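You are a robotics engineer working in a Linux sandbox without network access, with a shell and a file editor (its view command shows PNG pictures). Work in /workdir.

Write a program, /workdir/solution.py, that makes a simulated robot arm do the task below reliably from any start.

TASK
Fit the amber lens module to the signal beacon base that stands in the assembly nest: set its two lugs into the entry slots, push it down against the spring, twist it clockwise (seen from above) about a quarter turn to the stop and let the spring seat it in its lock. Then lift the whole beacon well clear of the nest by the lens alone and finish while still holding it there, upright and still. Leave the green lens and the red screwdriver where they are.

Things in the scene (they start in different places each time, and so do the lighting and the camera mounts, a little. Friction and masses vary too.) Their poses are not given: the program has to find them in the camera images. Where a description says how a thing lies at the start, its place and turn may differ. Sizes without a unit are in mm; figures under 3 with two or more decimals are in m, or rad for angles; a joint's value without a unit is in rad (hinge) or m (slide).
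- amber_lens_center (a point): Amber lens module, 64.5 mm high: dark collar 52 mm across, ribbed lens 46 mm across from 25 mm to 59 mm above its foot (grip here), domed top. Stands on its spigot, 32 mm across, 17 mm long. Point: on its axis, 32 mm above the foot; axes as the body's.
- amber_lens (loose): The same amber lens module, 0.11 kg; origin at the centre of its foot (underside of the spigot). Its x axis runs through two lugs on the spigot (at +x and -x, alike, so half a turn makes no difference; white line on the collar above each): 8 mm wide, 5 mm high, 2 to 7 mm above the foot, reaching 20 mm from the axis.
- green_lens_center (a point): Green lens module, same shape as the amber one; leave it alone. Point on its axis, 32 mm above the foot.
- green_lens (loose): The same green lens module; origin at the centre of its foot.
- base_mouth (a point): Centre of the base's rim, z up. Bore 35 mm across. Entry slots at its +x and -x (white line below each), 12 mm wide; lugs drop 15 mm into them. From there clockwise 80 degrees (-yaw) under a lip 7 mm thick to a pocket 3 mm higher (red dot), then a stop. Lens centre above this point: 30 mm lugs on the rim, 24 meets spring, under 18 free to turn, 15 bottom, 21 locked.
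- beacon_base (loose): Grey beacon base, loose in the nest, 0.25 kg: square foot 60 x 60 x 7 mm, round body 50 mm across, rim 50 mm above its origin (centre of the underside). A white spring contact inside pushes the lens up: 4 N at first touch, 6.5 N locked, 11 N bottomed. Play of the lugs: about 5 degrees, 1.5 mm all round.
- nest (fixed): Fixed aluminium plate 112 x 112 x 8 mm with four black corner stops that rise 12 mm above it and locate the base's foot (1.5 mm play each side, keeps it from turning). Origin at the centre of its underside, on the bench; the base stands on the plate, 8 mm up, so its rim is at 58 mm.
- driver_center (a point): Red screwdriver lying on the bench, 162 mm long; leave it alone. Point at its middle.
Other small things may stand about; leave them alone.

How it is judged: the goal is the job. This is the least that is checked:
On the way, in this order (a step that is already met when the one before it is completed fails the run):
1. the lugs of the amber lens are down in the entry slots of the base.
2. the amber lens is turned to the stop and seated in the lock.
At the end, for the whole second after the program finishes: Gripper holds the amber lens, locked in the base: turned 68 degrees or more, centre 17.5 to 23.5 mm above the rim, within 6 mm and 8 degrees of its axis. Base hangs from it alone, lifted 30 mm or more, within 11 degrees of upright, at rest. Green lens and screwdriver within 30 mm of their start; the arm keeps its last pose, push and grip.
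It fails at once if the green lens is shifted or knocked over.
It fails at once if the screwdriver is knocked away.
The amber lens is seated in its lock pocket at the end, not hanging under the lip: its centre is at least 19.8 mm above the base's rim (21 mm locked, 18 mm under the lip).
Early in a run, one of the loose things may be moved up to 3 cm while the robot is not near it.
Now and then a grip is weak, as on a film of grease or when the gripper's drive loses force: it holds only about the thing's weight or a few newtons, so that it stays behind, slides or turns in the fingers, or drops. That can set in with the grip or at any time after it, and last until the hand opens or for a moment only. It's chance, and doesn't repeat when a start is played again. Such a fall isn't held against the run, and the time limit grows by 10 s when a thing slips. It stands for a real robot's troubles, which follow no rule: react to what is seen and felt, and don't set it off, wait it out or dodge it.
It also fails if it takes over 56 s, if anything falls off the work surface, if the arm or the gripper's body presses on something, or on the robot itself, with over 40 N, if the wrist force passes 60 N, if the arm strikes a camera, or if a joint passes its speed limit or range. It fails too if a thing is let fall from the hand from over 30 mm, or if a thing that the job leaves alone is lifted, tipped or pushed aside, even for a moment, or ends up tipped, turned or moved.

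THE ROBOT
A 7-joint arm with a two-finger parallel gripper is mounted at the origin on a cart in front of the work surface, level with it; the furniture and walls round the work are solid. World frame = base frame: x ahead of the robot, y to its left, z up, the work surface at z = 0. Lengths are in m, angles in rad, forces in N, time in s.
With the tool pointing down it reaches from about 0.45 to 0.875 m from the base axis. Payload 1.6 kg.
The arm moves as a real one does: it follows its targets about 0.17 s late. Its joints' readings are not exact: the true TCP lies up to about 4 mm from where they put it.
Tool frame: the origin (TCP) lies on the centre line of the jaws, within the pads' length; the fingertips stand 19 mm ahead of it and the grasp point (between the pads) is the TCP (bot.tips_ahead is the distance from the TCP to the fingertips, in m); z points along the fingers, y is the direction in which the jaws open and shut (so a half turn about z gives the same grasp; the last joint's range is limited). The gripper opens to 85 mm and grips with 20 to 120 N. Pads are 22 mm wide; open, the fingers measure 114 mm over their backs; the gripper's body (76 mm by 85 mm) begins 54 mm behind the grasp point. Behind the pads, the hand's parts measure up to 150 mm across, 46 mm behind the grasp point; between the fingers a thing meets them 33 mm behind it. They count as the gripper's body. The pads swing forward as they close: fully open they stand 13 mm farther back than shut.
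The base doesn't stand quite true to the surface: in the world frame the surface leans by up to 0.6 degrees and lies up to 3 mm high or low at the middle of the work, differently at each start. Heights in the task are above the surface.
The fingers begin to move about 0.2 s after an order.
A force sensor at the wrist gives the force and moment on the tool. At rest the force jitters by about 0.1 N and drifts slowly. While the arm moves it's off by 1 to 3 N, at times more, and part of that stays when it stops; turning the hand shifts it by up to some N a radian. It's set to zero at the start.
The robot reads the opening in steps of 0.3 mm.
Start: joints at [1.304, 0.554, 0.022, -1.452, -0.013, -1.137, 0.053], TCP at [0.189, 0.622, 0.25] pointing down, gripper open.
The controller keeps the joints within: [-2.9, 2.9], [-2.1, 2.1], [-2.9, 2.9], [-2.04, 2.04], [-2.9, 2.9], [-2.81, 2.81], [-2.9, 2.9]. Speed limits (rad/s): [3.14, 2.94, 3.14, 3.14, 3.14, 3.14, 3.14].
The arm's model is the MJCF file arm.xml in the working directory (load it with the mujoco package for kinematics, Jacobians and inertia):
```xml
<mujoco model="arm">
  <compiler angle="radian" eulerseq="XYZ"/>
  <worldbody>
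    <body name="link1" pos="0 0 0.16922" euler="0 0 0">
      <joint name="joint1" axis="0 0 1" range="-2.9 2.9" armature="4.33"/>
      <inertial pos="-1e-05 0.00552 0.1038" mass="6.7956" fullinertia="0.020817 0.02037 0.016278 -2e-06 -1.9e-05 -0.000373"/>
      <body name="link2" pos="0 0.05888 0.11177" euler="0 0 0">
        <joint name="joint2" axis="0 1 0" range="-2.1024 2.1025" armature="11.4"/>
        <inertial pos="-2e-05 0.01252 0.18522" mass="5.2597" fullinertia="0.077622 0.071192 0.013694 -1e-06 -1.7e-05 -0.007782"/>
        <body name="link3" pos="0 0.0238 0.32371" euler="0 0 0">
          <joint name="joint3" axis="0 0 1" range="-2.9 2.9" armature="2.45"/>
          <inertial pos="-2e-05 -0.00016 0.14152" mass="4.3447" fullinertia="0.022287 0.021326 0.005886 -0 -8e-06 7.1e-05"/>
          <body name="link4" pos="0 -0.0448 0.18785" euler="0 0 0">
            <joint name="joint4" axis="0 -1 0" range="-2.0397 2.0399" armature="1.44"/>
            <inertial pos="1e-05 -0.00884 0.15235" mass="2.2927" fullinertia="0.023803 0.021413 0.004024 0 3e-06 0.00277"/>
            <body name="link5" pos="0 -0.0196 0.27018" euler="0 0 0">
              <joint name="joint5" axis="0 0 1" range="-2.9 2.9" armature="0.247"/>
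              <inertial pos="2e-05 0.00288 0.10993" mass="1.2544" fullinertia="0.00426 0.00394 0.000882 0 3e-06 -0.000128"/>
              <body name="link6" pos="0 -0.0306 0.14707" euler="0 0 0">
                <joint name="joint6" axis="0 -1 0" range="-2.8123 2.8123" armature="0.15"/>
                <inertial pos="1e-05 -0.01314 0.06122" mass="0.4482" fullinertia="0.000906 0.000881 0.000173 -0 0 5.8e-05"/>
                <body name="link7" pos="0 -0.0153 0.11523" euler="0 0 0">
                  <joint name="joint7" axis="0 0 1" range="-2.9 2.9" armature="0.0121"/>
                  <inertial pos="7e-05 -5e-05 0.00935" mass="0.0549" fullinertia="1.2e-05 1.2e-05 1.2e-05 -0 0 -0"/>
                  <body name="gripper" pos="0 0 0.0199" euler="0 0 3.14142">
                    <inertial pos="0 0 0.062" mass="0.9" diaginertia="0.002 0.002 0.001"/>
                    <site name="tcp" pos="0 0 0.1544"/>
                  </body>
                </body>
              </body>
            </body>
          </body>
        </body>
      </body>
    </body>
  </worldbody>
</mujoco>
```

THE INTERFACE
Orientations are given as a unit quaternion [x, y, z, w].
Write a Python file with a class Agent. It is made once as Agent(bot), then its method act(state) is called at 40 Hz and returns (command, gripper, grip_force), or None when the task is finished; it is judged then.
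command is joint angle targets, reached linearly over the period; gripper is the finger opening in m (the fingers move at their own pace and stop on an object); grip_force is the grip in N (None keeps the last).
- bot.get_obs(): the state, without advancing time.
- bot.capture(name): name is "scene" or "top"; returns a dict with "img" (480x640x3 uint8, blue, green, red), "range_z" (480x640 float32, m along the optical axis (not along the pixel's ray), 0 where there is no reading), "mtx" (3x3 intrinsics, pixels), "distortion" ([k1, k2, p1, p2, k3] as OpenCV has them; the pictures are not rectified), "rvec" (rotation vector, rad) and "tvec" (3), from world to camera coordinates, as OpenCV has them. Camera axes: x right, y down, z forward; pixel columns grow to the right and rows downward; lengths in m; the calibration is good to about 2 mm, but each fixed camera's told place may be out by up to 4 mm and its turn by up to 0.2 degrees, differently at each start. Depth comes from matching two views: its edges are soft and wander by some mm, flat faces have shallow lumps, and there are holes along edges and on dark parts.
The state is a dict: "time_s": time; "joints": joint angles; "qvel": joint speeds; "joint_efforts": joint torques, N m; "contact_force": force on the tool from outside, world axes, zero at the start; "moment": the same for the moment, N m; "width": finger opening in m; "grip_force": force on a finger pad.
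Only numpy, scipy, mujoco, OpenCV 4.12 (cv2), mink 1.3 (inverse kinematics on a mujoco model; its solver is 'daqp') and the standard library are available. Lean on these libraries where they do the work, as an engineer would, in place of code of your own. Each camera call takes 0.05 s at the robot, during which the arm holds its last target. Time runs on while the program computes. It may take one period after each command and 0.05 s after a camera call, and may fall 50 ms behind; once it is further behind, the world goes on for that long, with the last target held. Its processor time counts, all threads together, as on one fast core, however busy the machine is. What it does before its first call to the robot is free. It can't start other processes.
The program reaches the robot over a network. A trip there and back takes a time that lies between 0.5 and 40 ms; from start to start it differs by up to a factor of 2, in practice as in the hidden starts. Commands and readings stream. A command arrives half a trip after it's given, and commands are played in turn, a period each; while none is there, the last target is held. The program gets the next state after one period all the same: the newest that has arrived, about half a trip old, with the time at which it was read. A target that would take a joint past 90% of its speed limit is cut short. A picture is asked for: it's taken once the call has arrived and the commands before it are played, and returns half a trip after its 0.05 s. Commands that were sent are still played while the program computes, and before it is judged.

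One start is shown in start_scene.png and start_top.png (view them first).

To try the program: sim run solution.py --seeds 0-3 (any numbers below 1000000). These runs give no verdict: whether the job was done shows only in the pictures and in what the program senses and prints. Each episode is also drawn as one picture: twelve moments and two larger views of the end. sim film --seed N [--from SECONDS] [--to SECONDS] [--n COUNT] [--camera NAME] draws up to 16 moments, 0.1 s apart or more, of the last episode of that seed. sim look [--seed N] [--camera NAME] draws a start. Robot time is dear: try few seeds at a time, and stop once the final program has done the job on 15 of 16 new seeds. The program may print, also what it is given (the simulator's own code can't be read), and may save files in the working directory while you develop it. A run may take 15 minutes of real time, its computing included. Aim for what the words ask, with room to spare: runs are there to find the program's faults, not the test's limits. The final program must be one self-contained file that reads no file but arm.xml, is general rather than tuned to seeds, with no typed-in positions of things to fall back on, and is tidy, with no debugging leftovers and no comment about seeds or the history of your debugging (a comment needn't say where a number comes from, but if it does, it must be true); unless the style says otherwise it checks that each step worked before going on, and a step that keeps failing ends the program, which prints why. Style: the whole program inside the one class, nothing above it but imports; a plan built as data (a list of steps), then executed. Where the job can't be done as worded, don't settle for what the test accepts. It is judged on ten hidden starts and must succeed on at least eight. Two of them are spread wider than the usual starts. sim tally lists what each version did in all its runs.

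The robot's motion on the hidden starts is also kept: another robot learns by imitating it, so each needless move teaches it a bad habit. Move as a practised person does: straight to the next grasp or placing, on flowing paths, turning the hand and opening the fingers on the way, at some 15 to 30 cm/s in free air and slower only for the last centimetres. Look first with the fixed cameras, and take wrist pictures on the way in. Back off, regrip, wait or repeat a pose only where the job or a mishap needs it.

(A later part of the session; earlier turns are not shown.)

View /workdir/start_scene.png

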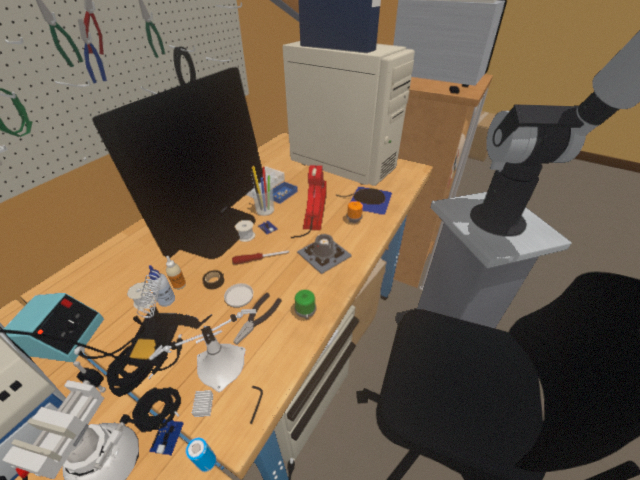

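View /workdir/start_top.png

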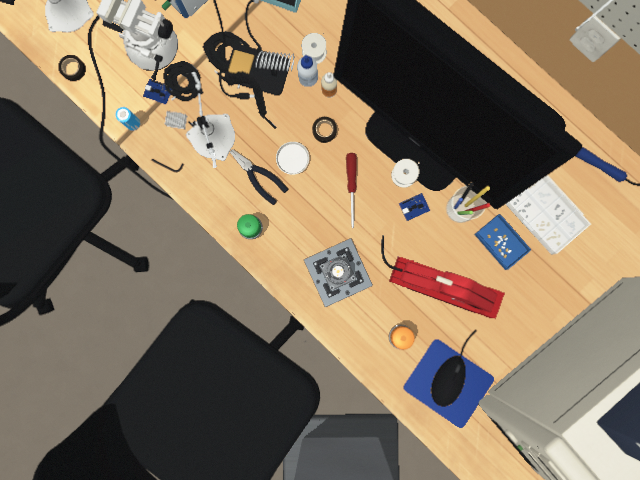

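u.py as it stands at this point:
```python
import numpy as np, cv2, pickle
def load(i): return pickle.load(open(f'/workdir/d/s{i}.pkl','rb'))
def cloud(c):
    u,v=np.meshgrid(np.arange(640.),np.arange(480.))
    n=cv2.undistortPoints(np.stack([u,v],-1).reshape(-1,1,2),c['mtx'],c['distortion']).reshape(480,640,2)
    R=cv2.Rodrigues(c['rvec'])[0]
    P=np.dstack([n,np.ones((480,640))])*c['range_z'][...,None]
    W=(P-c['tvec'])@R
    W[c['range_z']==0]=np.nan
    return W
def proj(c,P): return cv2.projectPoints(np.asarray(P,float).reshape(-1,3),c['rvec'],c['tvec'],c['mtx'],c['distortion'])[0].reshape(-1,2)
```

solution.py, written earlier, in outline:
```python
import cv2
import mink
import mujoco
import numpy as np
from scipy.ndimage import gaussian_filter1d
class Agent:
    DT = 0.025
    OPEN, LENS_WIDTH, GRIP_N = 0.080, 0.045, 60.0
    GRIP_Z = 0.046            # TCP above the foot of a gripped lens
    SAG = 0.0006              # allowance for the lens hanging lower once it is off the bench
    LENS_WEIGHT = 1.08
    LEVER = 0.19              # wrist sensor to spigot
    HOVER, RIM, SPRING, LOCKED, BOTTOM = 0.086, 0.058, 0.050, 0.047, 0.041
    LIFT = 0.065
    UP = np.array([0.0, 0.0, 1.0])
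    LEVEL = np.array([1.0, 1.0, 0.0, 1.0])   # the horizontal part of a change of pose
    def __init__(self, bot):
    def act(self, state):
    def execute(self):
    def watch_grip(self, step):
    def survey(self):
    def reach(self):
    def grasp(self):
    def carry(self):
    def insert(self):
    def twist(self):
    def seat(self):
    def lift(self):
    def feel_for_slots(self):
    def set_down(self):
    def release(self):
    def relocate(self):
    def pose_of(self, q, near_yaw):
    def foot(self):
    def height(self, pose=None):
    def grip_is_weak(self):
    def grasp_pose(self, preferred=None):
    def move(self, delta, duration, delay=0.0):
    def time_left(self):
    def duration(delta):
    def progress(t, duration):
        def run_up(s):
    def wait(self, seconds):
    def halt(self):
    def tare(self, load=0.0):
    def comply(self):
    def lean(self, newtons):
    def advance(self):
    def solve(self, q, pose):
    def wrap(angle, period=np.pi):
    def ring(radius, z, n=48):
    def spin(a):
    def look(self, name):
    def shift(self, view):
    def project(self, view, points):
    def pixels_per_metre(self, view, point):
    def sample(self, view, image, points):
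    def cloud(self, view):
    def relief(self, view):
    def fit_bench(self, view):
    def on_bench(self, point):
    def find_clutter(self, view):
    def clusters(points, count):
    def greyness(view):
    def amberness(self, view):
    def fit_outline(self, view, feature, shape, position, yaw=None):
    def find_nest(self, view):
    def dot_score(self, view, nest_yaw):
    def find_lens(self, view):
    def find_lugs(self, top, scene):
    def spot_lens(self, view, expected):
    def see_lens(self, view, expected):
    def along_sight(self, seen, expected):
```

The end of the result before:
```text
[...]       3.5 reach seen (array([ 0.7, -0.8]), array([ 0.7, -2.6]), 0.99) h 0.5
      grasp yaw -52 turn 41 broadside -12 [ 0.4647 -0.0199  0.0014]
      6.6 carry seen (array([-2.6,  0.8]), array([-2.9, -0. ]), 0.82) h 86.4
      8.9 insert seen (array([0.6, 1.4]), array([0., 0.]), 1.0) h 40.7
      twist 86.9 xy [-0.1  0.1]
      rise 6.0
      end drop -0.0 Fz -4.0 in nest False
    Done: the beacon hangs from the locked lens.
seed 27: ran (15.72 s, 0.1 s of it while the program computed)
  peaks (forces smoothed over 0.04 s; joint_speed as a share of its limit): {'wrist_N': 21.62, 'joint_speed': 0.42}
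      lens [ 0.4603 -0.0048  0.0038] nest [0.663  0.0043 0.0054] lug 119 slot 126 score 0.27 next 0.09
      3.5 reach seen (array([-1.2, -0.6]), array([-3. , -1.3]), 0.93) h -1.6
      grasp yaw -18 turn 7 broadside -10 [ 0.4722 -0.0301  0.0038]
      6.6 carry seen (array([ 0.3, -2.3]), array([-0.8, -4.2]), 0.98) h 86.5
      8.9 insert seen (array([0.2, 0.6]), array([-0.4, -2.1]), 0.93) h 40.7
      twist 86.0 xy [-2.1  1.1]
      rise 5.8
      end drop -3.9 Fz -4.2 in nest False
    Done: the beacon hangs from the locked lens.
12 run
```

```bash
cd /workdir; cat > cl.py <<'E'
from u import *
import solution,sys
from scipy.ndimage import median_filter
for sd in range(int(sys.argv[1]),int(sys.argv[2])+1):
    r=pickle.load(open(f'd/r{sd}.pkl','rb'));L=r['log'];I=r['info']
    tops=[c for c in r['pics'] if c['name']=='top'];c=dict(tops[0]);c['range_z']=median_filter(c['range_z'],3)
    W=cloud(c).reshape(-1,3);W=W[np.isfinite(W[:,0])];W=W[(W[:,2]>.02)&(W[:,0]>.33)&(W[:,1]<.45)&(W[:,0]<.95)&(W[:,1]>-.4)]
    class B:
        def get_obs(s): return L[0]
        def capture(s,n): return tops[0]
    a=solution.Agent(B());a.bench=I['bench'];a.nest=I['nest'];l0=a.find_lens(a.look('top'))
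    W=W[(np.hypot(*(W-l0)[:,:2].T)>.042)&(np.hypot(*(W-I['nest'])[:,:2].T)>.06)]
    best=(1,);ik=0;q=np.array([l['q'] for l in L])
    for l in L[::3]:
        p=l['pose'];D=W-p[:3];cs,sn=np.cos(p[3]),np.sin(p[3]);al=abs(D[:,0]*cs+D[:,1]*sn);ac=abs(-D[:,0]*sn+D[:,1]*cs);z=D[:,2];w=l['width']/2
        for (A,C,z0,z1) in((w+.015,.012,-.015,.02),(w+.025,.018,.02,.04),(w+.034,.02,.04,.09),(.043,.038,.054,.2)):
            d=np.sqrt(np.maximum(al-A,0)**2+np.maximum(ac-C,0)**2+np.maximum(np.maximum(z0-z,z-z1),0)**2)
            if d.min()<best[0]: best=(d.min().round(3),l['tag'],round(l['time_s'],1),W[d.argmin()].round(3))
        ik=max(ik,np.linalg.norm((a.pose_of(l['q'],l['target'][3])-l['target'])[:3]))
    g=min(l['grip_force'] for l in L if l['tag'] in('carry','insert','twist','seat','lift'))
    print(sd,best,'ik %.1f'%(ik*1e3),'q3 %.2f q4 %.3f q7 %.2f %.2f'%(q[:,2].min(),min(l['joints'][3] for l in L),q[:,6].min(),q[:,6].max()),'grip %.0f'%g)
E
python3 cl.py 8 27
```

```text
8 (np.float64(0.085), 'twist', 12.5, array([0.482, 0.006, 0.059])) ik 0.0 q3 -0.00 q4 -1.783 q7 -1.15 0.46 grip 61
9 (np.float64(0.114), 'twist', 10.0, array([ 0.811, -0.042,  0.022])) ik 0.0 q3 -0.00 q4 -1.713 q7 -1.38 0.18 grip 61
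10 (np.float64(0.053), 'twist', 20.6, array([ 0.556, -0.025,  0.056])) ik 0.0 q3 -0.00 q4 -1.772 q7 -1.23 0.36 grip 60
11 (np.float64(0.06), 'reach', 3.9, array([ 0.569, -0.131,  0.047])) ik 0.0 q3 -0.86 q4 -1.952 q7 -2.32 0.40 grip 60
12 (np.float64(0.081), 'grasp', 4.4, array([ 0.385, -0.192,  0.024])) ik 0.0 q3 -1.15 q4 -2.014 q7 -2.35 0.44 grip 60
13 (np.float64(0.087), 'twist', 21.3, array([0.664, 0.165, 0.051])) ik 0.0 q3 -0.27 q4 -1.910 q7 -1.29 0.23 grip 32
14 (np.float64(0.056), 'twist', 22.5, array([0.663, 0.051, 0.058])) ik 0.0 q3 -1.15 q4 -1.977 q7 -1.31 0.26 grip 59
15 (np.float64(0.075), 'grasp', 4.4, array([ 0.572, -0.128,  0.056])) ik 0.0 q3 -0.45 q4 -1.932 q7 -1.38 0.22 grip 59
16 (np.float64(0.066), 'twist', 9.6, array([0.638, 0.101, 0.058])) ik 0.0 q3 -0.99 q4 -1.982 q7 -2.73 0.45 grip 59
17 (np.float64(0.138), 'twist', 11.6, array([ 0.469, -0.056,  0.057])) ik 0.0 q3 -0.00 q4 -1.725 q7 -1.13 0.44 grip 61
18 (np.float64(0.052), 'grasp', 4.5, array([ 0.569, -0.124,  0.038])) ik 0.0 q3 -1.08 q4 -1.966 q7 -1.36 0.23 grip 57
19 (np.float64(0.027), 'grasp', 4.7, array([ 0.579, -0.126,  0.053])) ik 0.0 q3 -1.12 q4 -1.956 q7 -2.55 0.26 grip 60
20 (np.float64(0.083), 'grasp', 3.9, array([0.57 , 0.022, 0.062])) ik 0.0 q3 -0.02 q4 -1.797 q7 -1.38 0.10 grip 60
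21 (np.float64(0.073), 'grasp', 5.6, array([0.819, 0.261, 0.052])) ik 0.0 q3 -0.00 q4 -1.794 q7 -2.32 0.04 grip 61
22 (np.float64(0.057), 'twist', 10.3, array([0.597, 0.112, 0.055])) ik 0.0 q3 -1.15 q4 -1.977 q7 -1.31 0.27 grip 59
23 (np.float64(0.058), 'grasp', 4.3, array([ 0.6  , -0.112,  0.028])) ik 0.0 q3 -0.29 q4 -1.909 q7 -1.32 0.27 grip 8
24 (np.float64(0.097), 'twist', 10.3, array([ 0.771, -0.071,  0.02 ])) ik 0.0 q3 -0.04 q4 -1.825 q7 -1.49 0.23 grip 60
25 (np.float64(0.109), 'grasp', 4.0, array([0.825, 0.257, 0.084])) ik 0.0 q3 -0.00 q4 -1.686 q7 -2.02 0.37 grip 61
26 (np.float64(0.07), 'twist', 10.5, array([0.658, 0.183, 0.055])) ik 0.0 q3 -0.96 q4 -1.976 q7 -1.22 0.40 grip 58
27 (np.float64(0.057), 'twist', 11.8, array([0.654, 0.103, 0.06 ])) ik 0.0 q3 -0.97 q4 -1.974 q7 -1.72 0.27 grip 59
```

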